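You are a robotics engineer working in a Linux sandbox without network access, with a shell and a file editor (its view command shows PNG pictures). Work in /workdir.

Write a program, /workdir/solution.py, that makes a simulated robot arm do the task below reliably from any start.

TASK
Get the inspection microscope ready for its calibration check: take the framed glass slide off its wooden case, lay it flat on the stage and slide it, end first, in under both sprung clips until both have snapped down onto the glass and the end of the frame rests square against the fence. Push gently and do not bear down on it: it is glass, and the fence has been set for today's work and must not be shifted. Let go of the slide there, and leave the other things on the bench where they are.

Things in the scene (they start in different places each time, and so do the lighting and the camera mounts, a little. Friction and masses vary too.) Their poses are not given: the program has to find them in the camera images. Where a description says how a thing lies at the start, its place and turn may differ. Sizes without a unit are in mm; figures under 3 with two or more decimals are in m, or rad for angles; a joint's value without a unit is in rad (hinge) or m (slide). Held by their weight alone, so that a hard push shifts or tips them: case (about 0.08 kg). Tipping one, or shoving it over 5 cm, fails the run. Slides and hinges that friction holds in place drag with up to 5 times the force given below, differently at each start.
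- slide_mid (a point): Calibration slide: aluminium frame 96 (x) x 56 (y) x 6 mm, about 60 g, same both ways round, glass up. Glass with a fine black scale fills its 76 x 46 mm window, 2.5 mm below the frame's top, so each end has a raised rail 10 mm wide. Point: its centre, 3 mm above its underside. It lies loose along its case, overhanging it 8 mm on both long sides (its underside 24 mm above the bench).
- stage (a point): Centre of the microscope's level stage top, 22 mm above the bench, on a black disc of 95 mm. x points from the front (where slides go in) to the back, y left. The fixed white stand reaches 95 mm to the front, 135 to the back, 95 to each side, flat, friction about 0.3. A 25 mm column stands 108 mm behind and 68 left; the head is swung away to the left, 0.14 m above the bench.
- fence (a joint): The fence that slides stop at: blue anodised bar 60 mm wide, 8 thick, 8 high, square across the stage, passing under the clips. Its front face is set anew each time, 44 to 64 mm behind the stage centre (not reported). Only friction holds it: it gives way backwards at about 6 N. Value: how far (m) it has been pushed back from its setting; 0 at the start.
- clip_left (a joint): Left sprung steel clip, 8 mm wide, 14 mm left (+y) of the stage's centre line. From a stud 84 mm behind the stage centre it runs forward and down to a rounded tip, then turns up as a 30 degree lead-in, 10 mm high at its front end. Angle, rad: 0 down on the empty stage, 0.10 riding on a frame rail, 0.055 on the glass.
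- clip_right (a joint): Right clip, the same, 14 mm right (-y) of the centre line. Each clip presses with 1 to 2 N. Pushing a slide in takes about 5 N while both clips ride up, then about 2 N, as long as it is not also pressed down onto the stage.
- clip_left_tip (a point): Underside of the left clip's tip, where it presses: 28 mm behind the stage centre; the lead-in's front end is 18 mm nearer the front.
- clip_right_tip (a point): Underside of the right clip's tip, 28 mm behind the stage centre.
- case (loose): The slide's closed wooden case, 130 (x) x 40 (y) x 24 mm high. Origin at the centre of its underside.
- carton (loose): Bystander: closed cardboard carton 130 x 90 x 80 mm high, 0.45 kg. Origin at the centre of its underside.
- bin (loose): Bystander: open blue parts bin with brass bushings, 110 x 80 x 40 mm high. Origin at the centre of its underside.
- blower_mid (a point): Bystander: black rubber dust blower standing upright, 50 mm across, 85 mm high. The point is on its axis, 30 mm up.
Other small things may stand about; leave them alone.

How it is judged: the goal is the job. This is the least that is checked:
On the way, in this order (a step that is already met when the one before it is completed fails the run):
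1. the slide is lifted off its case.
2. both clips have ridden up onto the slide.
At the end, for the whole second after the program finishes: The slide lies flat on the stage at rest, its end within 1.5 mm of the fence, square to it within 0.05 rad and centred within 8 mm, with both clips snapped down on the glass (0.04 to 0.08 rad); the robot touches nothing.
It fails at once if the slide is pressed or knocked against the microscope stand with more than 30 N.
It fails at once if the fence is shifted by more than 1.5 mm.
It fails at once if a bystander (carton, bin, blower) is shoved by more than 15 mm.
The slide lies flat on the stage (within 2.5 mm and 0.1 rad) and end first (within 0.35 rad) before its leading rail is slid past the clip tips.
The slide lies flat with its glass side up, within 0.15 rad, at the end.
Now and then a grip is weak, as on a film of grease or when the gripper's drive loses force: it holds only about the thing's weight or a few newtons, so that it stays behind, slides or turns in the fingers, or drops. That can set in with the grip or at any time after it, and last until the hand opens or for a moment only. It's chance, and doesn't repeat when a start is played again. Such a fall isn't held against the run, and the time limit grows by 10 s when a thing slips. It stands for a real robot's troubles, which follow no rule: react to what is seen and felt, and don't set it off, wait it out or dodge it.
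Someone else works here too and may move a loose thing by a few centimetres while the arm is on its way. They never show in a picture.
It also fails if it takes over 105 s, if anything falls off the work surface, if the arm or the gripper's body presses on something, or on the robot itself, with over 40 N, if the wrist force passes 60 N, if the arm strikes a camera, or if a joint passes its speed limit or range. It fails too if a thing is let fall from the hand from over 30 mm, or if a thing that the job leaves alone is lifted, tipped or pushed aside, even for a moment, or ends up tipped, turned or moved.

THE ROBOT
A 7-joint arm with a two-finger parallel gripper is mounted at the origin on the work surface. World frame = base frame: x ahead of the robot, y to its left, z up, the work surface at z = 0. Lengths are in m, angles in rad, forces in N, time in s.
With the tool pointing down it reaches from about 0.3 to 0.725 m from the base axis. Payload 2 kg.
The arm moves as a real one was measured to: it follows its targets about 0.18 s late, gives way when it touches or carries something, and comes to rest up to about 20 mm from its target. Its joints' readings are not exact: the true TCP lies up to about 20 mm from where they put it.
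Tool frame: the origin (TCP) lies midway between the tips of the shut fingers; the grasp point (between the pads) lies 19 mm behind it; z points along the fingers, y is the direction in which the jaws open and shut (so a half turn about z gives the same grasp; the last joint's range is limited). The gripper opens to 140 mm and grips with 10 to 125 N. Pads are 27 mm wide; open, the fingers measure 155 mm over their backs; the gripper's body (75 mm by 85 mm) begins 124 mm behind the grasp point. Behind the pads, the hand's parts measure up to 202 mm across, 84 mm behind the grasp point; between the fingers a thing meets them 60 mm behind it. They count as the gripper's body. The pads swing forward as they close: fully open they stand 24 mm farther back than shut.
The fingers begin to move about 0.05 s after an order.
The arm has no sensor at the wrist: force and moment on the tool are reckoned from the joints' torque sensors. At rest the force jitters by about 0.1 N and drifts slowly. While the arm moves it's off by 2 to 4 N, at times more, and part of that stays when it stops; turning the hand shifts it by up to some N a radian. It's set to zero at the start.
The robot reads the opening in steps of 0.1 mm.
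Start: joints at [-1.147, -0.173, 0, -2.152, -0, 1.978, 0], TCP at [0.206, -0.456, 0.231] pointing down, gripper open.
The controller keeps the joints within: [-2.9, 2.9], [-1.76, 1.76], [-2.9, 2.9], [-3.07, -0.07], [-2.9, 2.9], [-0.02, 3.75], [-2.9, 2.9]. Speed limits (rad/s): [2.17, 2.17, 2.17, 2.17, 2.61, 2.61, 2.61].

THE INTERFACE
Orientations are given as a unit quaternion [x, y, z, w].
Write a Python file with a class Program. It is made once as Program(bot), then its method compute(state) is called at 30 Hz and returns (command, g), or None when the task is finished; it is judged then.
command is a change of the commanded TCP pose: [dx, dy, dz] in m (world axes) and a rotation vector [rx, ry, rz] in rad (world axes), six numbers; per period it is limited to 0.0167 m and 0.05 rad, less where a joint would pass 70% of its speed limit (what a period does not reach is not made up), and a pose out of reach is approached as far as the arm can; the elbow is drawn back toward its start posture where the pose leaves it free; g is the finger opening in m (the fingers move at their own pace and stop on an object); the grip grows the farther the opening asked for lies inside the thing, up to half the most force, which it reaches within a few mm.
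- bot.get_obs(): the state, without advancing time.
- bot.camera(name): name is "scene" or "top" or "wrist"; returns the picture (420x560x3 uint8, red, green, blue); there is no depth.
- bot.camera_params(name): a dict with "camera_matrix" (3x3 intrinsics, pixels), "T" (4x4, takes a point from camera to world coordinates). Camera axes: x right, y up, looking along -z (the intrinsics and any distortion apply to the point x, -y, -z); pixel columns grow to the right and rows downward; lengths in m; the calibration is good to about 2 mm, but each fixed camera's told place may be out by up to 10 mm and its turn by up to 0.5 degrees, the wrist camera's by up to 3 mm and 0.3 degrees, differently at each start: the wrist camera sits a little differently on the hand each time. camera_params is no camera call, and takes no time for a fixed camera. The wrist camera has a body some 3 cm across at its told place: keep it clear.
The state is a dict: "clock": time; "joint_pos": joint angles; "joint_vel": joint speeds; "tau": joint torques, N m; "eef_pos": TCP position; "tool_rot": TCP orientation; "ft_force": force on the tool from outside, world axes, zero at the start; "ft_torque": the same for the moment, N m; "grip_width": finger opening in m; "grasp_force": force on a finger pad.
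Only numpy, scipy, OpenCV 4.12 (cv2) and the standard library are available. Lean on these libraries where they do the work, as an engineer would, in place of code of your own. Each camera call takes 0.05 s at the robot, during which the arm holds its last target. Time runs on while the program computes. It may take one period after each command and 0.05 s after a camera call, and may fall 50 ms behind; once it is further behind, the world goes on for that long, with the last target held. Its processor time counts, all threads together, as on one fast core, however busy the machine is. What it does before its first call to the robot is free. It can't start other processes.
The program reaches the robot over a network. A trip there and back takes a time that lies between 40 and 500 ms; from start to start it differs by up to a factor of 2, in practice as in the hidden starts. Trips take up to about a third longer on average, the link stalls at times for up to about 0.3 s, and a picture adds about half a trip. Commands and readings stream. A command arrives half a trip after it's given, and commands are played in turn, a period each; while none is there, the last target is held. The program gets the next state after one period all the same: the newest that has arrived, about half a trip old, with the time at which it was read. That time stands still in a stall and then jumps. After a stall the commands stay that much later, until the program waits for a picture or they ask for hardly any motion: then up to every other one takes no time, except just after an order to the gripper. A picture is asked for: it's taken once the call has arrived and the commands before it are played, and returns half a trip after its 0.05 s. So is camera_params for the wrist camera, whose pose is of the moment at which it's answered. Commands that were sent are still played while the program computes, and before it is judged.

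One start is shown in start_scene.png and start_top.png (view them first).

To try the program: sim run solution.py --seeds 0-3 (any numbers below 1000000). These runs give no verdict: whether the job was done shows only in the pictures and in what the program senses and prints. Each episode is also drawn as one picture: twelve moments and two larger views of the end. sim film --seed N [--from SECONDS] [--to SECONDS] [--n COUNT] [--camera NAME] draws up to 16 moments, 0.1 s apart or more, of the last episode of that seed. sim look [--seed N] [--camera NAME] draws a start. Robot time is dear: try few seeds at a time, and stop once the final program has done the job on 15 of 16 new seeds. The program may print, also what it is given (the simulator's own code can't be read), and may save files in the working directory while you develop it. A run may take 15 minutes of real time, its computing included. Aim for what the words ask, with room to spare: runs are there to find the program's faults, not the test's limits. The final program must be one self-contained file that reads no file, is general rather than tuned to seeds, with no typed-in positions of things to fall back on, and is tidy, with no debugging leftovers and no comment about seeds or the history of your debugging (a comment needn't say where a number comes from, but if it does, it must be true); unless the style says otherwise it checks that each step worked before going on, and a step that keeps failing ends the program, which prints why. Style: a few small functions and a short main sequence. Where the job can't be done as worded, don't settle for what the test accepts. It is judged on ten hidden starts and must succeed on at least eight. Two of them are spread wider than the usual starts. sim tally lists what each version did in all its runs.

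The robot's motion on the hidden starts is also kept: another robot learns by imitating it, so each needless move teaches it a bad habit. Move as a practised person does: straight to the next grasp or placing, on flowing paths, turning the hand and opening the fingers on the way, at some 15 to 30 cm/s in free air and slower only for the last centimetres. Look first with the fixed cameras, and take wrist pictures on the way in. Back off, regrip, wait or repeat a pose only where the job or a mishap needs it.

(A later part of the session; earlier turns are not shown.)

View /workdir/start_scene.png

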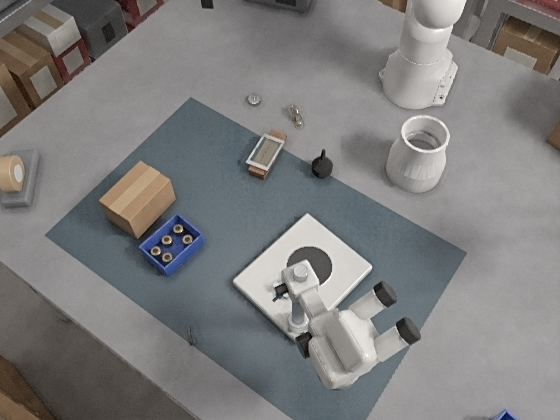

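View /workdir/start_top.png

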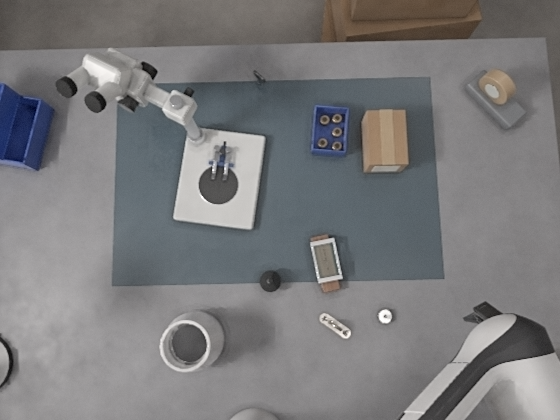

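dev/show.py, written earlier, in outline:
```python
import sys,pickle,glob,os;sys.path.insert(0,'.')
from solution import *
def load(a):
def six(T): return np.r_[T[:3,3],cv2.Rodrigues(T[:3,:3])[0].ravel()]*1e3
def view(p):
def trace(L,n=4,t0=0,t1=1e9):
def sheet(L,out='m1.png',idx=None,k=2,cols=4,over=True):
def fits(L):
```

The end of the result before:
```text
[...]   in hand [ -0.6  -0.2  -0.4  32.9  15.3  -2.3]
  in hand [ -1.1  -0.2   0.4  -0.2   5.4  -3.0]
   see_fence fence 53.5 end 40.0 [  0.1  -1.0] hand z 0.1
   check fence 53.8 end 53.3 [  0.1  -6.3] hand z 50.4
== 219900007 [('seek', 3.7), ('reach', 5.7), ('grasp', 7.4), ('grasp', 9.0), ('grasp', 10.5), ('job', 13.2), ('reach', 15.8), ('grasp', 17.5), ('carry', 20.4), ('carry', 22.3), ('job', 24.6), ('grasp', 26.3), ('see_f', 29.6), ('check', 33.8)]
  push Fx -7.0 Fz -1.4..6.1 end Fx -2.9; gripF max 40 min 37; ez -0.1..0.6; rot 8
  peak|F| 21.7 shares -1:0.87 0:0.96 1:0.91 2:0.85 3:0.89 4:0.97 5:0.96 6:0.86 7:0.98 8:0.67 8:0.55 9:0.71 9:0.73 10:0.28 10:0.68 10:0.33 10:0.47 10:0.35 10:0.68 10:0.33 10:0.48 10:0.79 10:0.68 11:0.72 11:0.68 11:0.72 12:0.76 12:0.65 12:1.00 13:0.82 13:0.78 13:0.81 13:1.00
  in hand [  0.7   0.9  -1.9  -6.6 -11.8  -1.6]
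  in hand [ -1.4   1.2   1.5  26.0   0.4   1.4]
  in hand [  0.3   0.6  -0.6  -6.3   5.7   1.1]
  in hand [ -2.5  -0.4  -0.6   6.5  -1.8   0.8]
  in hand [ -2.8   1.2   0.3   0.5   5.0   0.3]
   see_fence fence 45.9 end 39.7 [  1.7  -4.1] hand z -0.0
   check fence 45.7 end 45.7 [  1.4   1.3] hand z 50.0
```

```bash
cd /workdir; cat > dev/sh.py <<'E'
from show import *
for i,a in enumerate(sys.argv[1:]):
    L=load(a);sheet(L,f'm{i+1}.png',k=2,cols=4);print(a);fits(L)
E
python3 dev/sh.py 219890052 219900007 219892110 | cut -c1-120
```

View /workdir/m1.png

View /workdir/m2.png

```text
219890052
-1 82 [  0.0   2.7  -2.1  -1.1   0.1  -1.6] 0.88 d [  0.0   2.7  -2.1  -1.1   0.1  -1.6]
0 258 [414.8 -294.0  32.7 -24.5 -10.0 -567.9] 0.95 d [  1.5  -0.3   2.7 -20.1 -16.7  42.9]
1 258 [414.3 -293.0  30.7 -20.9 -23.1 -566.9] 0.98 d [ -1.0   0.7  -2.0   7.1 -11.4   0.8]
2 258 [414.5 -292.6  30.3 -22.8 -18.1 -568.7] 0.90 d [ -0.1   0.4  -0.4  -3.3   4.2  -1.6]
3 258 [584.5  59.0  -2.3 -13.9  -4.4 265.6] 0.17 d [  3.6  -1.8  -7.3 -14.2  -3.1  91.1]
3 258 [485.6 -31.4  22.3 -59.4 -34.2 -149.5] 0.99 d [ -1.1  -5.1  -7.7 -57.8 -36.7 -62.3]
3 175 [563.1  28.0  50.5   1.5   3.9 -213.5] 0.83 d [ 11.1 -12.3  28.5   1.1   4.0   8.1]
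3 275 [562.7  27.8  50.0   3.7  10.2 -217.8] 0.48 d [ -0.4  -0.3  -0.5   1.4   6.6  -4.3]
4 258 [485.1 -29.0  29.2 -12.6 -48.2 -148.6] 0.81 d [ -0.6   1.9   7.0  47.7 -10.5  -0.3]
4 175 [561.0  24.5  43.3  11.0   5.9 -212.3] 0.62 d [  9.8 -16.2  21.3  10.3   7.1   9.3]
4 275 [561.1  24.2  43.0  21.2  -7.1 -211.9] 0.51 d [  0.1  -0.3  -0.3  11.5 -11.8   0.4]
5 258 [484.4 -29.2  29.4  18.7 -34.0 -150.4] 0.77 d [ -0.7  -0.3   0.3  30.0  16.5  -2.4]
5 175 [560.5  23.9  42.6   9.4   2.6 -212.4] 0.62 d [  9.5 -16.9  20.6   9.0   3.7   9.2]
5 275 [560.4  23.7  42.7  19.0 -12.6 -212.4] 0.53 d [ -0.1  -0.3   0.1  11.1 -14.1   0.1]
6 175 [568.8  34.2  27.0  -0.5  -2.8 -224.0] 0.75 d [ 15.3  -5.0   5.0  -0.2  -2.8  -2.4]
6 275 [569.0  34.6  27.0 -10.0  -6.2 -224.1] 0.81 d [  0.2   0.4  -0.0  -9.1  -4.4  -0.1]
6 258 [514.1  50.4  84.9  -1.4  20.3 -220.1] 0.49 d [  0.1   0.1  -0.7   3.4  10.6  -4.2]
7 275 [567.5  35.5  27.4 -10.4  -7.4 -222.2] 0.92 d [ -1.7   0.6   0.4  -0.2  -1.3   1.9]
7 258 [527.6  44.4  36.0 -12.6   6.9 -231.1] 0.76 d [ -0.2   0.2   0.1  -0.4  11.7  -7.8]
8 258 [526.5  44.9  29.6 -18.0 -14.0 -230.3] 0.74 d [  2.3   0.3  -0.4 -16.0 -16.2  31.4]
8 258 [526.5  44.9  29.6 -18.0 -13.7 -230.5] 0.74 d [  2.3   0.3  -0.4 -16.7 -15.2 -56.0]
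8 258 [526.5  44.9  29.7 -19.1 -13.5 -230.8] 0.74 d [  2.3  -2.2  -0.3 -16.4 -16.6 118.3]
8 258 [605.3  14.1   7.1  23.5  52.0 1333.9] 0.32 d [ -1.7  -1.9   2.1  45.5  27.0 112.5]
8 258 [526.5  44.9  29.6 -18.9 -14.7 -230.6] 0.74 d [  2.3   0.3  -0.4 -16.8 -17.0  31.2]
8 258 [526.5  44.9  29.6 -20.5 -14.6 -231.1] 0.74 d [  2.4   0.3  -0.4 -19.1 -16.3 -56.6]
8 258 [526.5  44.9  29.6 -19.2 -14.4 -230.8] 0.74 d [  2.3  -2.2  -0.4 -16.4 -17.5 118.3]
8 258 [604.9  14.4   7.8  21.5  60.6 1328.4] 0.33 d [ -1.5  -1.4   2.8  48.6  34.6 107.1]
8 275 [567.3  36.0  27.1 -11.3  -8.3 -218.6] 0.92 d [ -0.4   0.4  -0.3  -0.8  -1.1   3.6]
8 258 [526.6  44.8  29.7 -11.3  -8.4 -228.3] 0.72 d [  0.1  -0.0   0.0  -0.0  -0.0   2.0]
8 28 [526.6  44.8  29.7 -11.3  -8.4 -228.3] 1.00 d [ -0.0   0.0  -0.0   0.0   0.0   0.0]
9 258 [526.3  44.9  29.8 -17.9 -23.9 -232.5] 0.71 d [ -0.3  -0.0   0.1  -4.8 -16.1  -4.3]
9 275 [567.2  35.9  27.3 -11.8  -9.3 -218.3] 0.93 d [ -0.0  -0.1   0.3  -0.4  -1.0   0.3]
9 258 [526.6  44.8  29.9 -11.7  -9.4 -232.2] 0.71 d [  0.3  -0.0   0.0  -0.0  -0.0   0.4]
9 28 [526.6  44.8  29.9 -11.7  -9.4 -232.2] 1.00 d [ -0.0  -0.0  -0.0   0.0   0.0   0.0]
10 275 [567.7  35.1  26.9 -12.1  -9.6 -221.1] 0.83 d [  0.7  -0.7  -0.5  -0.3  -0.3  -2.8]
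10 258 [559.5  37.1  29.8 -12.1  -9.6 -222.1] 0.64 d [  0.1   0.0   0.0  -0.0  -0.0  -0.8]
10 28 [559.9  37.0  29.8 -12.1  -9.6 -222.1] 0.79 d [  0.4   0.0   0.0   0.0   0.0   0.0]
10 18 [619.9  23.3  27.4 -12.1  -9.6 -221.1] 0.83 d [  0.0  -0.0   0.0   0.0   0.0   0.0]
11 258 [573.4  32.8  31.2 -26.4  -7.1 -227.5] 0.80 d [ -0.6  -0.9   0.7 -13.4   3.1  -6.9]
11 275 [568.3  33.8  27.8 -12.4 -10.9 -221.0] 0.91 d [  0.8  -1.1   0.9  -0.2  -1.4   0.1]
11 258 [573.5  32.8  30.8 -12.4 -11.0 -227.3] 0.81 d [  0.1  -0.0   0.0  -0.0  -0.0   0.2]
11 28 [573.5  32.8  30.8 -12.4 -11.0 -227.3] 1.00 d [ -0.0  -0.0  -0.0   0.0   0.0   0.0]
11 18 [620.8  22.0  28.4 -12.4 -10.9 -221.0] 1.00 d [  0.3  -0.0   0.0   0.0   0.0   0.0]
219900007
-1 82 [  0.6  -0.5  -2.4   0.8   0.2   2.0] 0.87 d [  0.6  -0.5  -2.4   0.8   0.2   2.0]
0 258 [522.8 -313.1  32.6 -34.5   3.8  42.5] 0.96 d [  0.3  -0.6   2.6 -34.5   3.8  42.5]
1 258 [521.7 -311.5  32.7 -30.1  12.3  43.9] 0.91 d [ -1.0   1.7   0.2   4.6   8.3   1.6]
2 258 [522.6 -310.8  31.7 -36.4   0.1  41.8] 0.85 d [  0.9   0.6  -1.0  -6.6 -12.0  -2.3]
3 258 [522.0 -310.4  32.2  -9.7   2.7  43.1] 0.89 d [ -0.6   0.5   0.5  26.7   2.1   1.4]
4 258 [522.3 -310.1  31.8 -19.7   5.1  43.9] 0.97 d [  0.3   0.2  -0.4  -9.9   2.6   0.7]
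5 258 [556.6 -141.3   4.0 -33.6 -15.5 -87.8] 0.96 d [  0.0   0.2  -1.0 -32.1 -18.3  86.7]
6 258 [555.0 -143.5   8.3 -30.9  -8.6 -87.5] 0.86 d [ -1.3  -2.4   4.2   2.4   6.9   0.4]
7 258 [552.8 -143.2   7.5 -26.4  -9.5 -86.3] 0.98 d [ -2.2   0.1  -0.8   4.5  -0.7   1.1]
8 175 [614.2  17.7  27.3   0.0  -0.5 -291.5] 0.90 d [ 28.4  -2.0   5.3   0.1  -0.5  -9.9]
8 275 [612.1  18.2  28.6  -0.0 -20.5 -291.1] 0.67 d [ -2.2  -0.1   1.3   2.9 -19.7   0.4]
8 258 [544.7  38.1  80.2 -18.1 -35.6 -281.0] 0.55 d [  0.4   0.2  -4.8  -4.3 -37.3  -1.4]
9 275 [612.4  20.1  28.3  -0.2 -19.3 -289.6] 0.71 d [ -0.2   1.8  -0.3  -0.4   1.2   1.6]
9 258 [571.0  30.1  31.5  -2.7 -23.7 -291.4] 0.73 d [  1.5   0.4  -5.4   0.9  -2.6  -0.2]
10 258 [641.8   4.3  20.7 -17.0  25.8 1266.2] 0.28 d [ -1.0  -4.9  -9.3   0.8  28.9  44.6]
10 258 [572.1  31.6  27.0  -7.9  -5.2 -292.8] 0.68 d [  2.5  -1.7  -3.0  -6.9  -6.4  56.2]
10 258 [643.7   7.3  17.7  41.2  24.9 1285.0] 0.33 d [  1.6  -7.6 -12.3  44.9  -1.0 150.8]
10 258 [599.2  23.4  28.5  -2.0 -10.6 -284.2] 0.47 d [  0.9  -0.1  -1.5  -0.6 -10.7 -22.4]
10 258 [640.4   2.7  24.2 138.0 -310.4 1426.4] 0.35 d [ -3.0  -4.1  -5.8 -59.7 -306.2 215.4]
10 258 [572.1  31.6  27.0  -8.4  -5.7 -292.8] 0.68 d [  2.5  -1.7  -3.0  -7.3  -7.1  56.3]
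10 258 [634.4  11.3  32.9 116.1  83.6 1282.0] 0.33 d [  1.2   2.5   2.9 133.4   7.6 149.3]
10 258 [599.3  23.4  28.4  -3.1 -11.0 -284.3] 0.48 d [  0.9  -0.1  -1.6  -1.7 -11.3 -22.5]
10 275 [611.4  20.6  24.6  -0.2 -17.7 -287.6] 0.79 d [ -1.2   0.2  -3.7  -0.1   1.6   2.0]
10 258 [571.9  31.6  26.9  -0.1 -17.7 -291.3] 0.68 d [ -0.2   0.0   0.0  -0.0  -0.0   1.4]
10 28 [571.9  31.6  26.9  -0.1 -17.7 -291.3] 1.00 d [ -0.0   0.0  -0.0   0.0   0.0   0.0]
11 258 [570.7  32.8  30.0 -12.8  -4.6 -291.8] 0.72 d [ -1.4   0.8   3.1 -14.4  11.1  -0.3]
11 275 [610.8  21.4  27.1  -0.3 -16.4 -289.6] 0.68 d [ -0.7   0.6   2.5  -0.3   1.2  -2.1]
11 258 [570.8  32.7  29.4  -0.3 -16.4 -290.8] 0.72 d [  0.1  -0.0   0.0  -0.0  -0.0   0.9]
11 28 [570.7  32.7  29.4  -0.3 -16.4 -290.8] 1.00 d [ -0.0  -0.0  -0.0   0.0   0.0   0.0]
12 275 [612.0  19.5  27.7  -1.3 -17.2 -293.3] 0.76 d [  1.7  -1.4   0.6  -1.0  -0.9  -3.7]
12 258 [604.6  23.5  30.6  -1.3 -17.2 -297.4] 0.65 d [  0.9   0.2  -0.0  -0.0   0.0  -4.2]
12 28 [604.5  23.6  30.6  -1.3 -17.2 -297.4] 0.71 d [ -0.1  -0.0  -0.0   0.0   0.0   0.0]
12 18 [656.0   6.3  28.5  -1.3 -17.2 -293.3] 1.00 d [  0.4  -0.0   0.0   0.0   0.0   0.0]
13 258 [611.2  20.2  32.2 -17.8  14.8 -293.9] 0.82 d [ -0.6  -0.5   1.3 -20.6  29.4  -1.7]
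13 275 [612.7  18.3  28.6  -1.7 -17.2 -293.4] 0.78 d [  1.0  -1.0   0.9  -0.4  -0.1  -0.1]
13 258 [611.4  20.1  31.6  -1.7 -17.2 -292.1] 0.81 d [  0.3  -0.1  -0.0  -0.0   0.0   2.0]
13 28 [610.8  20.3  31.6  -1.7 -17.2 -292.1] 1.00 d [ -0.6   0.0  -0.0   0.0   0.0   0.0]
13 18 [656.4   5.0  29.4  -1.7 -17.2 -293.4] 1.00 d [ -0.3  -0.0  -0.0   0.0   0.0   0.0]
219892110
-1 82 [ -1.8  -0.5  -4.5  -0.2  -0.3  -0.2] 0.88 d [ -1.8  -0.5  -4.5  -0.2  -0.3  -0.2]
0 258 [498.3 -168.1  30.5 -30.3  -4.9 -558.8] 0.94 d [  2.6   0.7   0.5 -27.1 -13.6  52.0]
1 258 [498.2 -165.9  30.2 -29.3  -4.4 -554.5] 0.81 d [ -1.2   1.9  -0.3   0.8   0.7   4.3]
2 258 [498.7 -165.6  30.1 -30.6 -14.8 -556.7] 0.91 d [  0.3   0.5  -0.1   1.6 -10.2  -2.3]
3 258 [509.0 -57.6   4.0 -14.3 -16.5 -305.2] 1.00 d [  2.1  -1.0  -1.0 -10.3 -19.1 131.1]
4 258 [509.9 -61.5   4.4 -27.2 -39.8 -311.5] 0.44 d [  2.0  -3.4   0.3  -9.2 -24.9  -6.4]
4 258 [508.2 -64.7   6.8 -32.8  -7.3 -317.7] 0.90 d [  1.7   0.5   1.8 -30.9 -12.8  31.4]
5 258 [508.2 -65.0   6.8 -24.8 -18.8 -316.8] 0.90 d [  0.1  -0.2   0.0   9.7 -10.1   0.7]
6 258 [508.8 -64.8   6.5 -13.5  12.8 -316.4] 0.89 d [  0.5   0.4  -0.4   6.1  32.8   0.7]
7 175 [534.9 183.9  27.2   0.1  -2.4 155.2] 1.00 d [  1.0  -8.9   5.2  -0.1  -2.4  -3.2]
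7 275 [534.7 184.2  27.5  -8.2 -11.0 154.4] 0.93 d [ -0.1   0.3   0.3  -9.0  -8.0  -0.8]
7 258 [483.8 183.0  84.2  -7.1  -4.4 152.5] 0.58 d [ -1.6   0.3   1.2  -1.2 -35.6  -3.1]
8 275 [533.2 186.3  26.9  -8.3 -10.6 156.0] 0.94 d [ -1.1   2.3  -0.5   0.0   0.4   1.7]
8 258 [492.3 178.2  37.1 -13.9   4.8 153.8] 0.76 d [ -0.1   0.3   0.8  -0.2  14.4  -2.7]
9 275 [534.0 185.9  26.8  -8.4  -9.9 155.7] 0.88 d [  0.7  -0.5  -0.1  -0.1   0.8  -0.3]
9 258 [518.9 183.6  29.7  -8.4  -9.9 154.5] 0.56 d [ -0.6   0.2   0.0   0.0  -0.0  -0.2]
9 28 [518.9 183.6  29.7  -8.4  -9.9 154.5] 1.00 d [ -0.0   0.0  -0.0   0.0   0.0   0.0]
9 18 [590.8 194.8  27.3  -8.4  -9.9 155.7] 0.94 d [ -0.5   0.0  -0.0   0.0   0.0   0.0]
10 258 [545.0 186.6  30.8 -12.4   9.1 153.8] 0.84 d [  1.2  -0.9  -0.3  -2.6  52.6  -1.5]
10 275 [535.2 184.8  27.8  -8.1 -11.6 155.0] 0.92 d [  1.0  -1.2   1.0   0.2  -1.8  -0.7]
10 258 [545.1 186.6  31.0  -8.1 -11.6 154.3] 0.85 d [  0.1  -0.0  -0.0  -0.0   0.0   0.5]
10 28 [544.5 186.5  30.9  -8.1 -11.6 154.3] 1.00 d [ -0.6  -0.0  -0.0   0.0   0.0   0.0]
10 18 [591.8 193.7  28.5  -8.1 -11.6 155.0] 0.83 d [ -0.6   0.0  -0.0   0.0   0.0   0.0]
```

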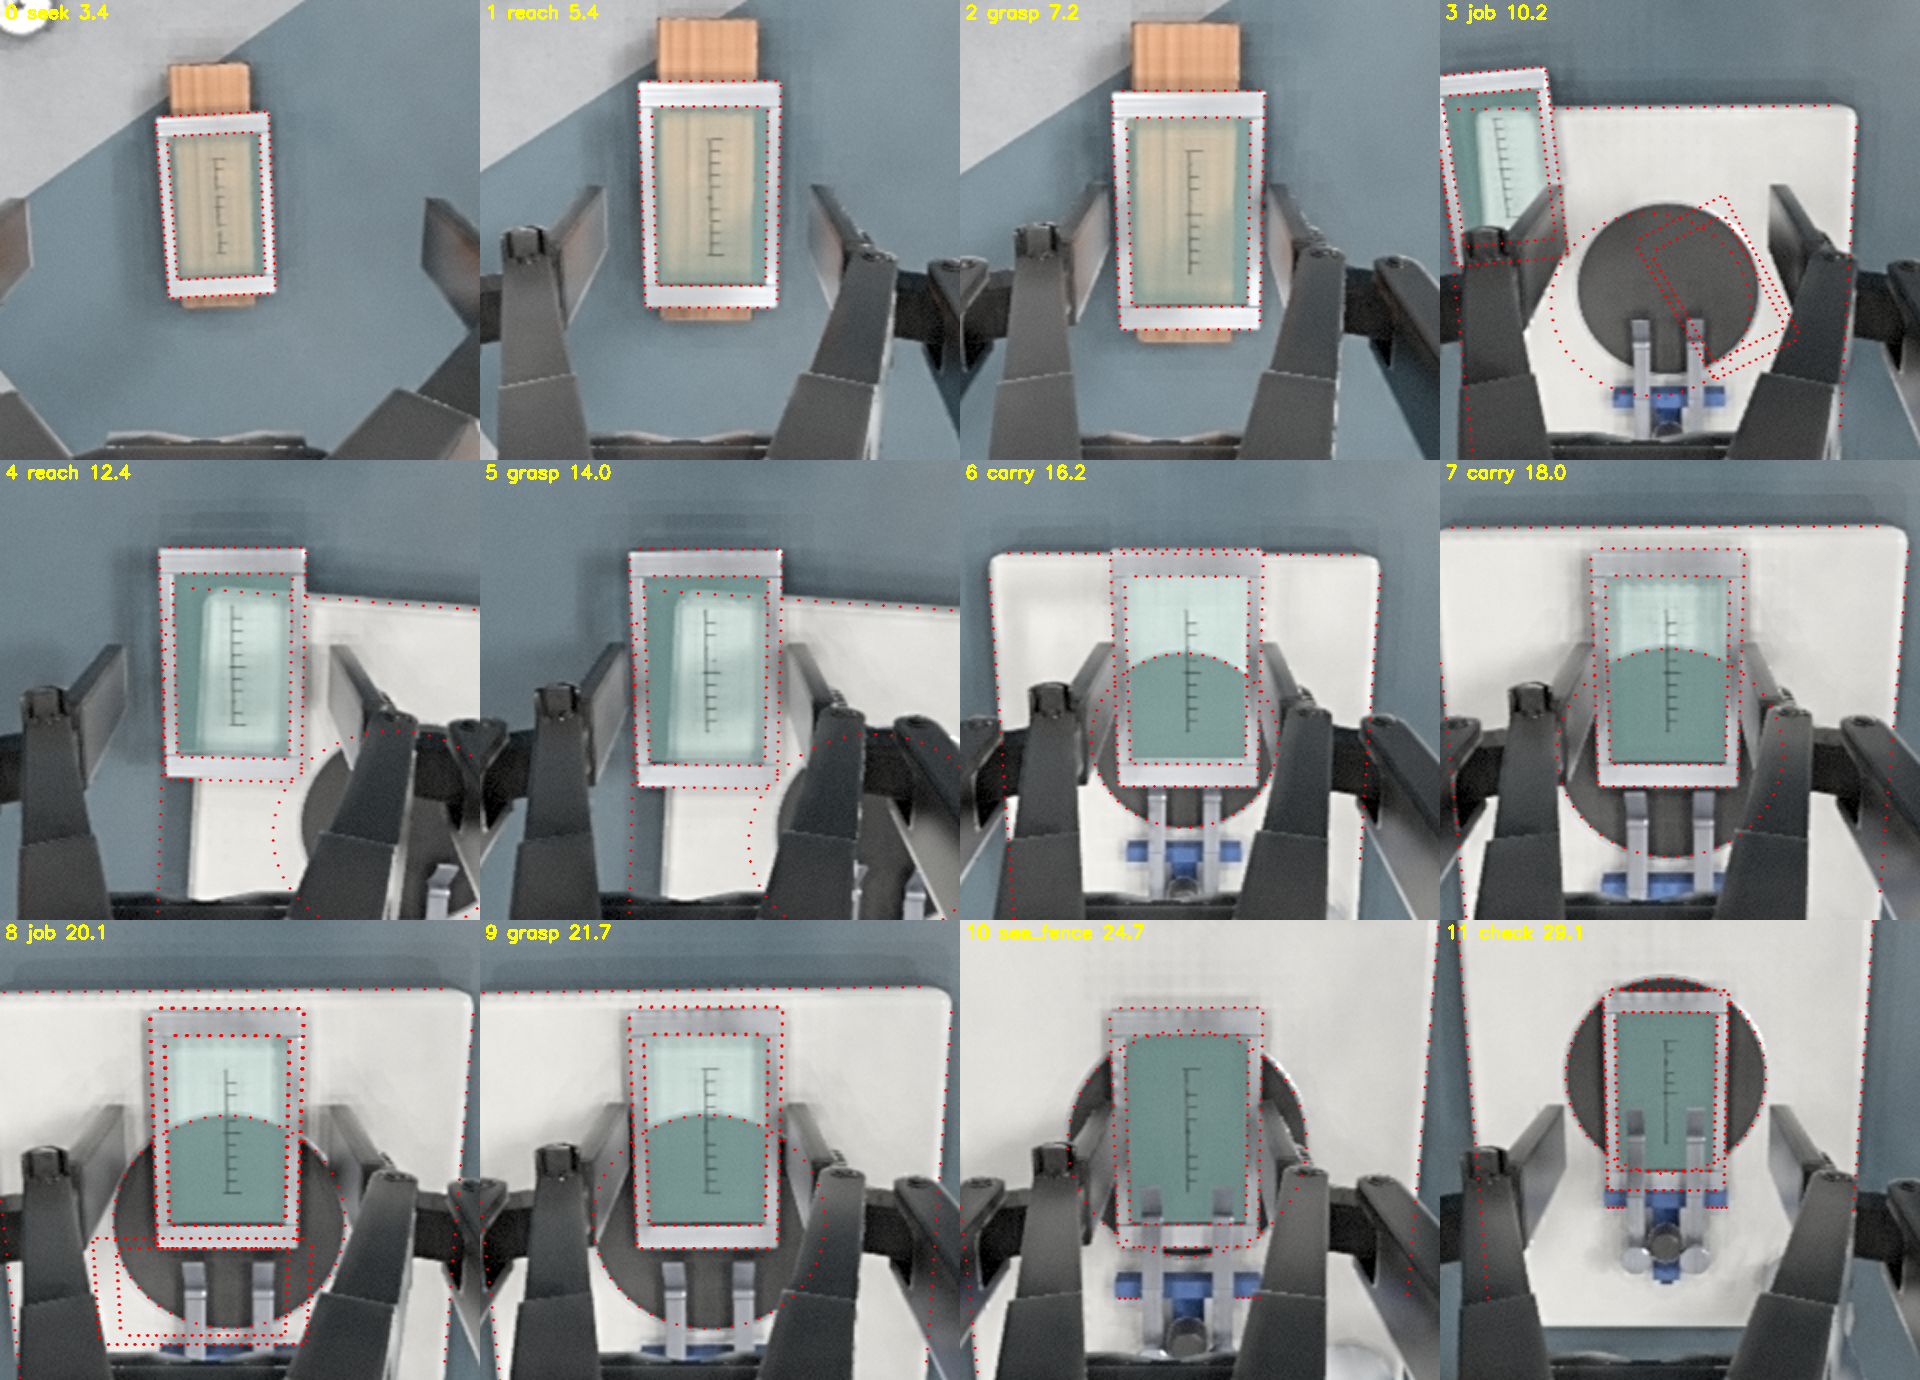

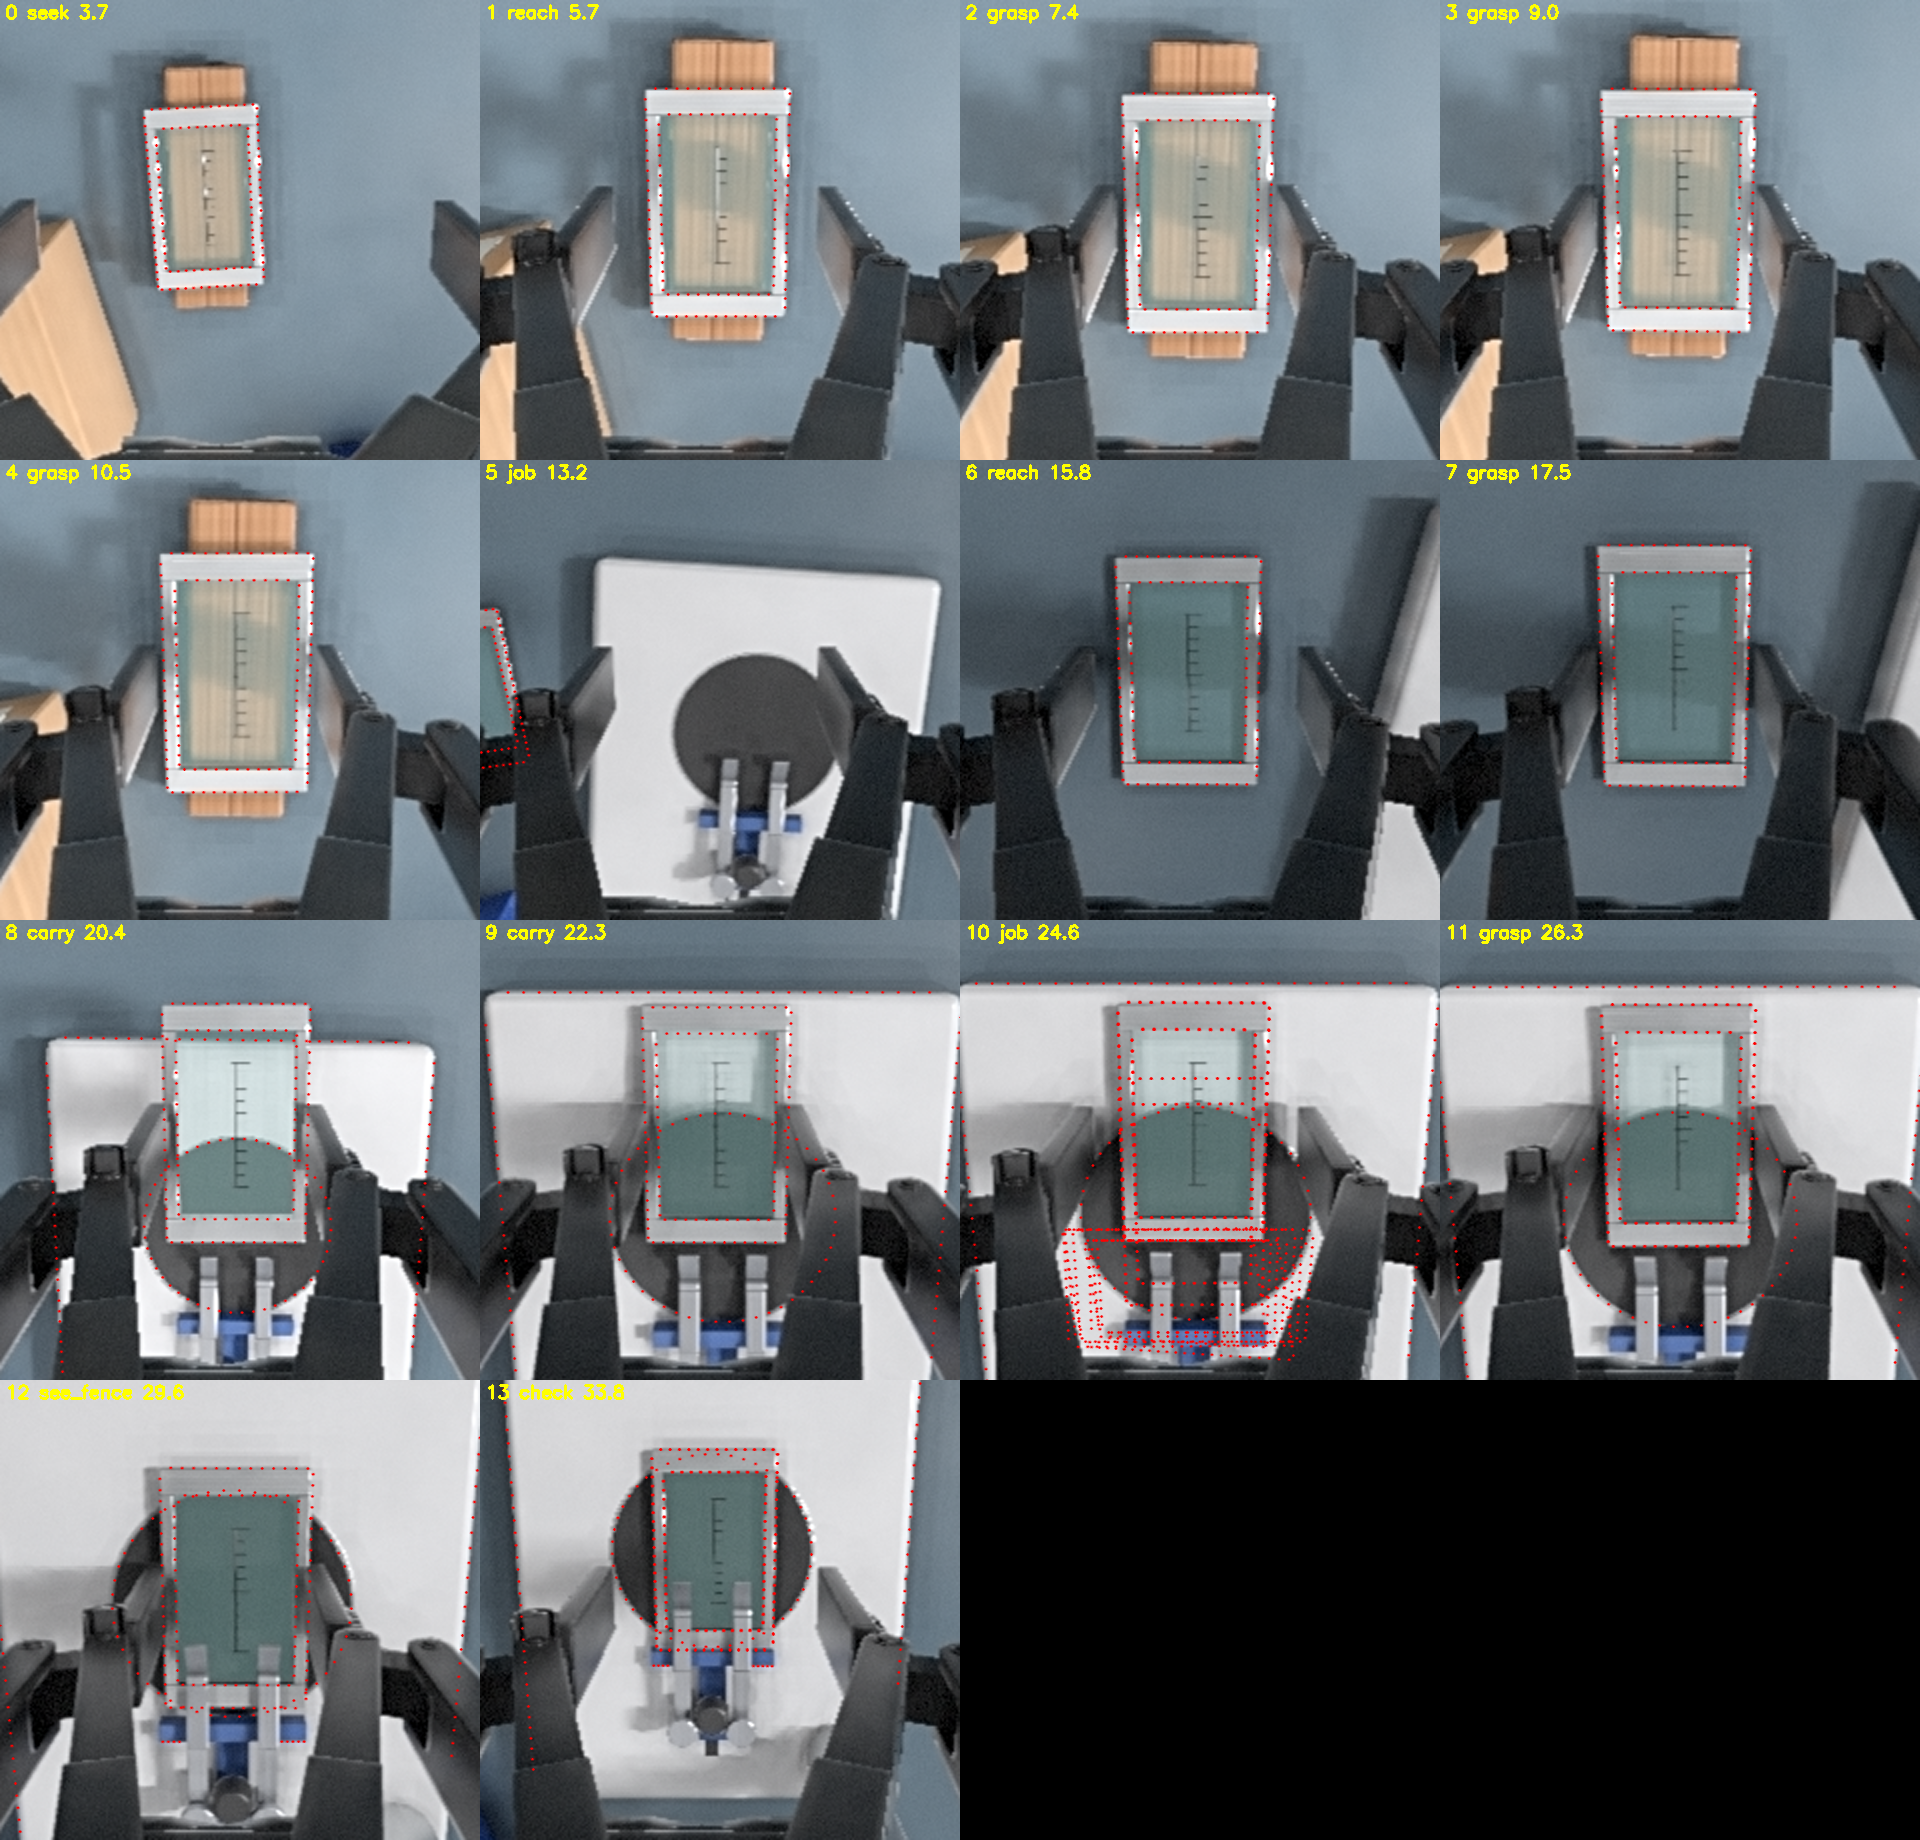

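```bash
cd /workdir; python3 dev/show.py 219890052 4 16.3 20.2 | grep -v " d " | cut -c1-150;  python3 dev/show.py 219900007 4 21.5 25 | grep -v " d "| cut -c1-150; python3 dev/show.py 219900007 3 7 10.6 | grep -v " d "| cut -c1-150; cat > dev/a11.py <<'E'
from show import *
L=load(219900007);ims=[]
for i in(8,9,11):
    p=L['pics'][i];v=view(p);f={n:T for j,n,g,T,q in L['fits'] if j==i};print(resid(v,f[275],STAGE_EDGES),'|',resid(v,f[258],SLIDE_EDGES))
    im=cv2.resize(p['img'][140:360,130:430],None,fx=3,fy=3,interpolation=cv2.INTER_CUBIC);ims.append(im)
cv2.imwrite('m2.png',np.hstack(ims[:2])[...,::-1])
E
python3 dev/a11.py
```

View /workdir/m2.png

```text
16.35 [491.4 162.4  83.1] e [  1.4  -1.2  -1.9  -6.9  -6.0   4.5] c [  8.0   1.2   3.0] F [ -1.2  -2.5  -0.8] 55.2 11 lay/carry/lower
16.49 [491.4 162.7  83.1] e [  1.5  -1.2  -1.9  -6.9  -6.0   4.4] c [  8.7   1.6   3.0] F [ -1.1  -2.2  -0.8] 55.2 11 lay/carry/lower
16.63 [491.3 162.9  83.1] e [  1.5  -1.2  -1.9  -6.9  -6.0   4.4] c [  5.3   0.4   1.9] F [ -1.1  -2.2  -0.8] 55.2 11 lay/carry/lower
16.74 [491.2 162.9  82.8] e [  1.3  -1.4  -2.0  -7.0  -5.3   3.6] c [  3.1  -0.5   1.0] F [ -1.3  -1.8  -0.2] 55.2 11 lay/carry/lower
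16.90 [493.9 162.4  78.7] e [  1.2  -1.3  -1.4  -4.4  -6.7   1.3] c [  3.1  -0.5   1.0] F [ -1.2  -1.5   1.0] 55.2 11 lay/carry/lower
17.01 [497.8 161.3  71.5] e [  0.1  -1.1   1.0  -2.7  -7.2   0.3] c [  3.0  -0.5   1.0] F [ -0.9  -2.0   0.9] 55.2 11 lay/carry/lower
17.16 [502.4 159.6  57.6] e [  0.3  -1.6  -1.4  -3.1  -6.5  -0.9] c [  2.9  -0.5   1.0] F [ -1.4  -2.3   0.0] 55.2 11 lay/carry/lower
17.29 [504.3 158.9  45.3] e [ -0.3  -1.6  -3.0  -3.7  -3.3  -1.1] c [  2.1   1.6   1.0] F [ -0.9  -2.0  -0.8] 55.2 11 lay/carry/hold
17.43 [504.9 159.1  36.9] e [ -0.6  -1.1  -3.7  -4.1   0.0  -0.9] c [ -0.5   2.9   3.4] F [  0.2  -2.6  -1.2] 55.2 11 lay/carry/hold
-- picture 7
18.08 [505.4 160.0  32.9] e [ -0.4  -0.1  -1.8  -3.7   1.4   0.6] c [  1.0   3.6   1.2] F [ -0.8  -1.8  -1.7] 55.2 11 lay/lower
18.22 [505.4 159.9  32.9] e [ -0.4  -0.1  -1.8  -3.7   1.4   0.6] c [  1.3   3.7   1.2] F [ -0.7  -1.8  -1.7] 55.2 11 lay/lower
18.36 [505.5 159.8  32.9] e [ -0.4  -0.1  -1.8  -3.7   1.4   0.6] c [  1.3   3.7   1.2] F [ -0.7  -1.9  -1.6] 55.2 11 lay/lower
18.48 [505.5 159.6  32.9] e [ -0.4  -0.0  -1.8  -3.7   1.4   0.6] c [  1.4   3.7   1.2] F [ -0.7  -1.8  -1.7] 55.2 11 lay/lower
18.57 [505.6 159.5  32.9] e [ -0.4   0.0  -1.7  -3.7   1.4   0.7] c [  1.4   3.7   1.2] F [ -0.9  -2.0  -1.8] 55.2 11 lay/lower
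18.77 [505.8 159.4  32.7] e [ -0.0   0.1  -1.0  -3.6  -0.2   0.8] c [  1.4   3.7   1.2] F [ -1.1  -2.3  -1.6] 55.2 11 lay/lower
18.89 [505.5 159.3  31.8] e [ -0.2  -0.1  -0.3  -3.5  -0.9   0.8] c [  1.4   3.7   1.2] F [ -1.9  -2.1  -1.3] 55.2 11 lay/lower
19.01 [505.1 159.2  30.5] e [ -0.3  -0.2   0.2  -3.4  -1.3   0.8] c [  1.4   3.7   1.2] F [ -1.6  -2.4  -0.9] 55.2 11 lay/lower
19.16 [504.6 159.3  28.4] e [ -0.5  -0.2  -0.0  -3.1  -1.3   0.6] c [  1.5   3.7   1.2] F [ -1.3  -2.1  -1.2] 55.2 11 lay/lower
19.30 [504.5 159.3  26.9] e [ -0.4  -0.1   0.0  -2.9  -1.5   0.3] c [  2.5   4.0   1.4] F [ -1.9  -1.4   1.2] 55.2 11 lay/lower
19.40 [504.6 159.4  26.8] e [ -0.1  -0.2   1.1  -2.8  -1.5  -0.2] c [  2.9   4.2   1.7] F [ -1.9  -1.7   1.3] 55.2 11 lay/hold
19.56 [504.7 159.4  26.8] e [  0.1  -0.2   1.8  -2.6  -1.8  -0.8] c [  4.0   4.6   1.6] F [ -1.9  -1.9   1.5] 55.2 11 release/hold
-- picture 8
21.58 [537.5 191.3  46.6] e [ -3.2  -1.9   1.2  -2.7  -2.3  -3.4] c [  1.1   3.5   1.7] F [ -0.5  -0.8   0.3] 53.0 29 lay/carry/hold
-- picture 9
21.72 [538.5 191.3  38.0] e [ -3.1  -1.8   1.9  -3.7   0.7  -1.4] c [  2.0   3.7   3.1] F [ -0.6   0.2  -0.3] 53.0 29 lay/lower
22.41 [539.6 192.0  34.3] e [ -2.1  -1.1  -1.9  -3.3  -0.7  -0.6] c [  7.5   5.9   2.7] F [ -0.2   0.8   0.7] 53.0 30 lay/lower
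22.55 [539.6 191.9  34.3] e [ -2.1  -1.1  -1.9  -3.3  -0.7  -0.6] c [  7.6   5.9   2.7] F [ -0.2   0.8   0.6] 53.0 30 lay/lower
22.68 [539.7 191.8  34.3] e [ -2.1  -1.1  -1.9  -3.3  -0.7  -0.5] c [  7.8   6.0   2.7] F [ -0.2   0.8   0.7] 53.0 30 lay/lower
22.83 [540.7 192.1  35.0] e [ -1.1  -0.6  -1.2  -2.6  -2.4  -0.4] c [  7.9   6.1   2.7] F [  0.5   1.2   0.3] 53.0 29 lay/lower
22.97 [541.7 192.7  35.3] e [ -0.1   0.1  -0.6  -2.1  -3.6   0.1] c [  7.9   6.1   2.8] F [  0.9  -0.2   0.3] 53.0 29 lay/lower
23.08 [541.7 192.8  34.4] e [ -0.2   0.1  -0.3  -2.6  -2.7   0.5] c [  7.9   6.1   2.8] F [  0.9  -0.6   0.4] 53.0 30 lay/lower
23.23 [541.8 192.8  33.4] e [ -0.1  -0.1   0.4  -3.4  -1.9   0.5] c [  7.9   6.0   2.7] F [  0.9  -0.9   1.9] 53.1 31 lay/lower
23.34 [541.8 192.8  33.0] e [ -0.1  -0.4   2.0  -3.8  -1.7   0.5] c [  7.9   6.1   2.7] F [  0.7  -0.9   2.3] 53.1 31 lay/lower
23.50 [541.9 192.8  32.6] e [ -0.0  -0.7   3.4  -4.5  -1.6   0.4] c [  7.9   6.1   2.7] F [  0.5  -0.9   2.9] 53.1 31 lay/lower
23.62 [541.9 192.8  32.3] e [  0.0  -0.9   4.6  -4.7  -1.5   0.1] c [  7.9   6.1   2.7] F [  0.4  -0.7   3.5] 53.1 31 lay/lower
23.77 [541.9 192.8  32.1] e [  0.0  -1.1   5.6  -4.7  -1.4  -0.0] c [  7.9   6.2   2.7] F [  0.1  -0.7   4.0] 53.1 31 lay/hold
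23.85 [541.9 192.8  32.0] e [  0.0  -1.2   6.2  -4.7  -1.3  -0.1] c [  7.9   6.3   2.7] F [  0.2  -0.9   3.9] 53.1 31 release/hold
24.02 [541.9 192.8  32.0] e [  0.1  -1.3   6.5  -4.4  -1.2  -0.1] c [  7.9   6.3   2.5] F [  0.1  -0.9   4.2] 53.1 31 release/hold
-- picture 10
24.84 [542.3 194.7  25.3] e [  0.4   0.4  -0.0  -1.3  -0.4  -0.4] c [  2.6   4.2   4.7] F [ -0.0  -1.4   0.6] 78.0 0 reach/lower
24.98 [542.4 195.1  25.5] e [  0.7   0.5   0.1  -1.1  -0.8  -0.4] c [ -1.5   2.6   7.1] F [  0.1  -1.4   0.2] 78.0 0 reach/lower
 7.47 [507.8 -334.1  30.2] e [  0.1  -0.2   0.9  -0.1   0.1  -0.6] c [  5.6  -0.5   5.2] F [  0.6   1.2   0.3] 62.0 0 grasp/lower
 7.59 [507.9 -333.9  30.2] e [  0.2  -0.1   0.9  -0.1   0.2  -0.6] c [  1.6   1.9   7.1] F [  0.5   1.2   0.3] 62.0 0 grasp/lower
 7.68 [508.1 -333.6  30.2] e [  0.1  -0.2   0.9  -0.1   0.2  -0.6] c [  0.7   2.6   7.6] F [  0.5   1.1   0.3] 62.0 0 grasp/lower
 7.79 [508.2 -333.4  30.2] e [  0.1  -0.2   0.9  -0.1   0.2  -0.7] c [  0.7   2.6   7.6] F [  0.5   1.1   0.3] 62.0 0 grasp/lower
 7.89 [508.4 -333.4  30.2] e [  0.2  -0.3   0.9  -0.4  -0.0  -0.7] c [  0.6   2.6   7.5] F [  0.5   1.3   0.1] 62.0 0 grasp/lower
 7.99 [508.9 -333.7  30.4] e [  0.7  -0.6   1.0  -1.2  -1.3  -1.2] c [  0.6   2.5   7.5] F [  0.3   0.7   0.2] 62.0 0 grasp/lower
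 8.07 [509.5 -334.0  30.1] e [  1.2  -1.0   1.0  -1.6  -1.9  -1.7] c [  0.4   2.6   7.5] F [  0.4   0.9   0.4] 62.0 0 grasp/lower
 8.16 [509.8 -334.0  29.5] e [  1.2  -1.1   0.6  -1.1  -0.5  -1.7] c [  0.4   2.6   7.5] F [  1.3   0.3   0.8] 62.0 0 grasp/hold
 8.28 [510.1 -333.8  28.4] e [  1.3  -1.1  -0.3  -1.0  -0.0  -1.9] c [  0.0   2.9   7.6] F [  1.4  -0.8   1.3] 62.0 0 grasp/hold
 8.37 [510.3 -333.6  27.8] e [  1.3  -1.0  -0.6  -0.6   1.0  -1.4] c [  0.3   2.7   7.5] F [  1.0  -0.9   0.7] 62.0 0 grasp/hold
-- picture 3
 9.04 [510.1 -333.2  27.6] e [  1.0  -0.7  -0.8   0.3   1.3   0.4] c [  0.4   1.9   6.9] F [  0.4  -0.9   0.3] 62.0 0 grasp/lower
 9.14 [510.0 -333.4  27.6] e [  1.0  -0.6  -0.7   0.3   1.3   0.4] c [  0.9   0.8   5.5] F [  0.4  -0.9   0.4] 62.0 0 grasp/lower
 9.20 [509.9 -333.6  27.6] e [  1.0  -0.6  -0.7   0.3   1.3   0.4] c [  1.5   0.3   4.3] F [  0.4  -1.0   0.4] 62.0 0 grasp/lower
 9.28 [509.8 -333.7  27.6] e [  1.0  -0.6  -0.8   0.3   1.4   0.4] c [  1.5   0.3   4.4] F [  0.5  -1.0   0.4] 62.0 0 grasp/lower
 9.43 [509.7 -333.8  27.6] e [  1.0  -0.6  -0.8   0.4   1.3   0.3] c [  1.3   0.2   4.4] F [  0.4  -0.8   0.5] 62.0 0 grasp/lower
 9.55 [509.7 -333.7  27.6] e [  1.0  -0.5  -0.8   3.5  -0.5  -0.2] c [  1.4   0.7   4.7] F [  0.2  -0.7   0.2] 62.0 0 grasp/lower
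 9.64 [509.4 -333.8  27.5] e [  0.8  -0.7  -0.9   3.9  -2.9  -0.6] c [ -0.9   2.9   6.5] F [  0.6  -0.6   0.5] 62.0 0 grasp/lower
 9.72 [508.8 -333.9  27.8] e [  0.4  -1.0  -0.8   1.6  -3.9  -1.0] c [ -3.2   4.7   8.0] F [  0.4   0.1   1.3] 62.0 0 grasp/hold
 9.80 [508.4 -333.9  28.2] e [  0.1  -1.1  -0.5  -1.3  -4.2  -1.3] c [ -3.1   4.7   8.8] F [  0.5   0.4   1.6] 62.0 0 grasp/hold
 9.95 [508.2 -333.8  29.1] e [ -0.0  -1.1   0.3  -1.3  -4.2  -1.2] c [ -2.0   4.1   8.7] F [ -0.8   0.1   1.8] 62.0 0 grasp/hold
-- picture 4
10.60 [508.5 -333.0  29.3] e [  0.3  -0.3   0.4  -3.8  -3.6   0.2] c [  0.4   2.7   7.6] F [ -0.2   0.7   1.7] 62.0 0 grasp
-0.99( 66)  0.02(133) -0.02( 93) -0.05( 82) | -0.08( 91) -0.85( 32) -0.01(108)  2.54( 80) -0.04( 73)  0.53( 35) -0.22( 78) -0.07( 91)
 0.11( 72)  0.10(114)  0.26( 79)  0.25( 37) | -0.03( 56)  0.04( 43) -0.03(115) -0.10(140)  0.06( 37)  0.26( 30)  0.27( 20) -1.84( 13)
 0.50( 76)  0.13(114)  0.16( 78)  0.58( 46) |  0.06( 87) -0.11( 43) -0.01(111) -0.25(108)  0.02( 61)  0.29( 40) -1.36( 23) -0.41( 12)
```

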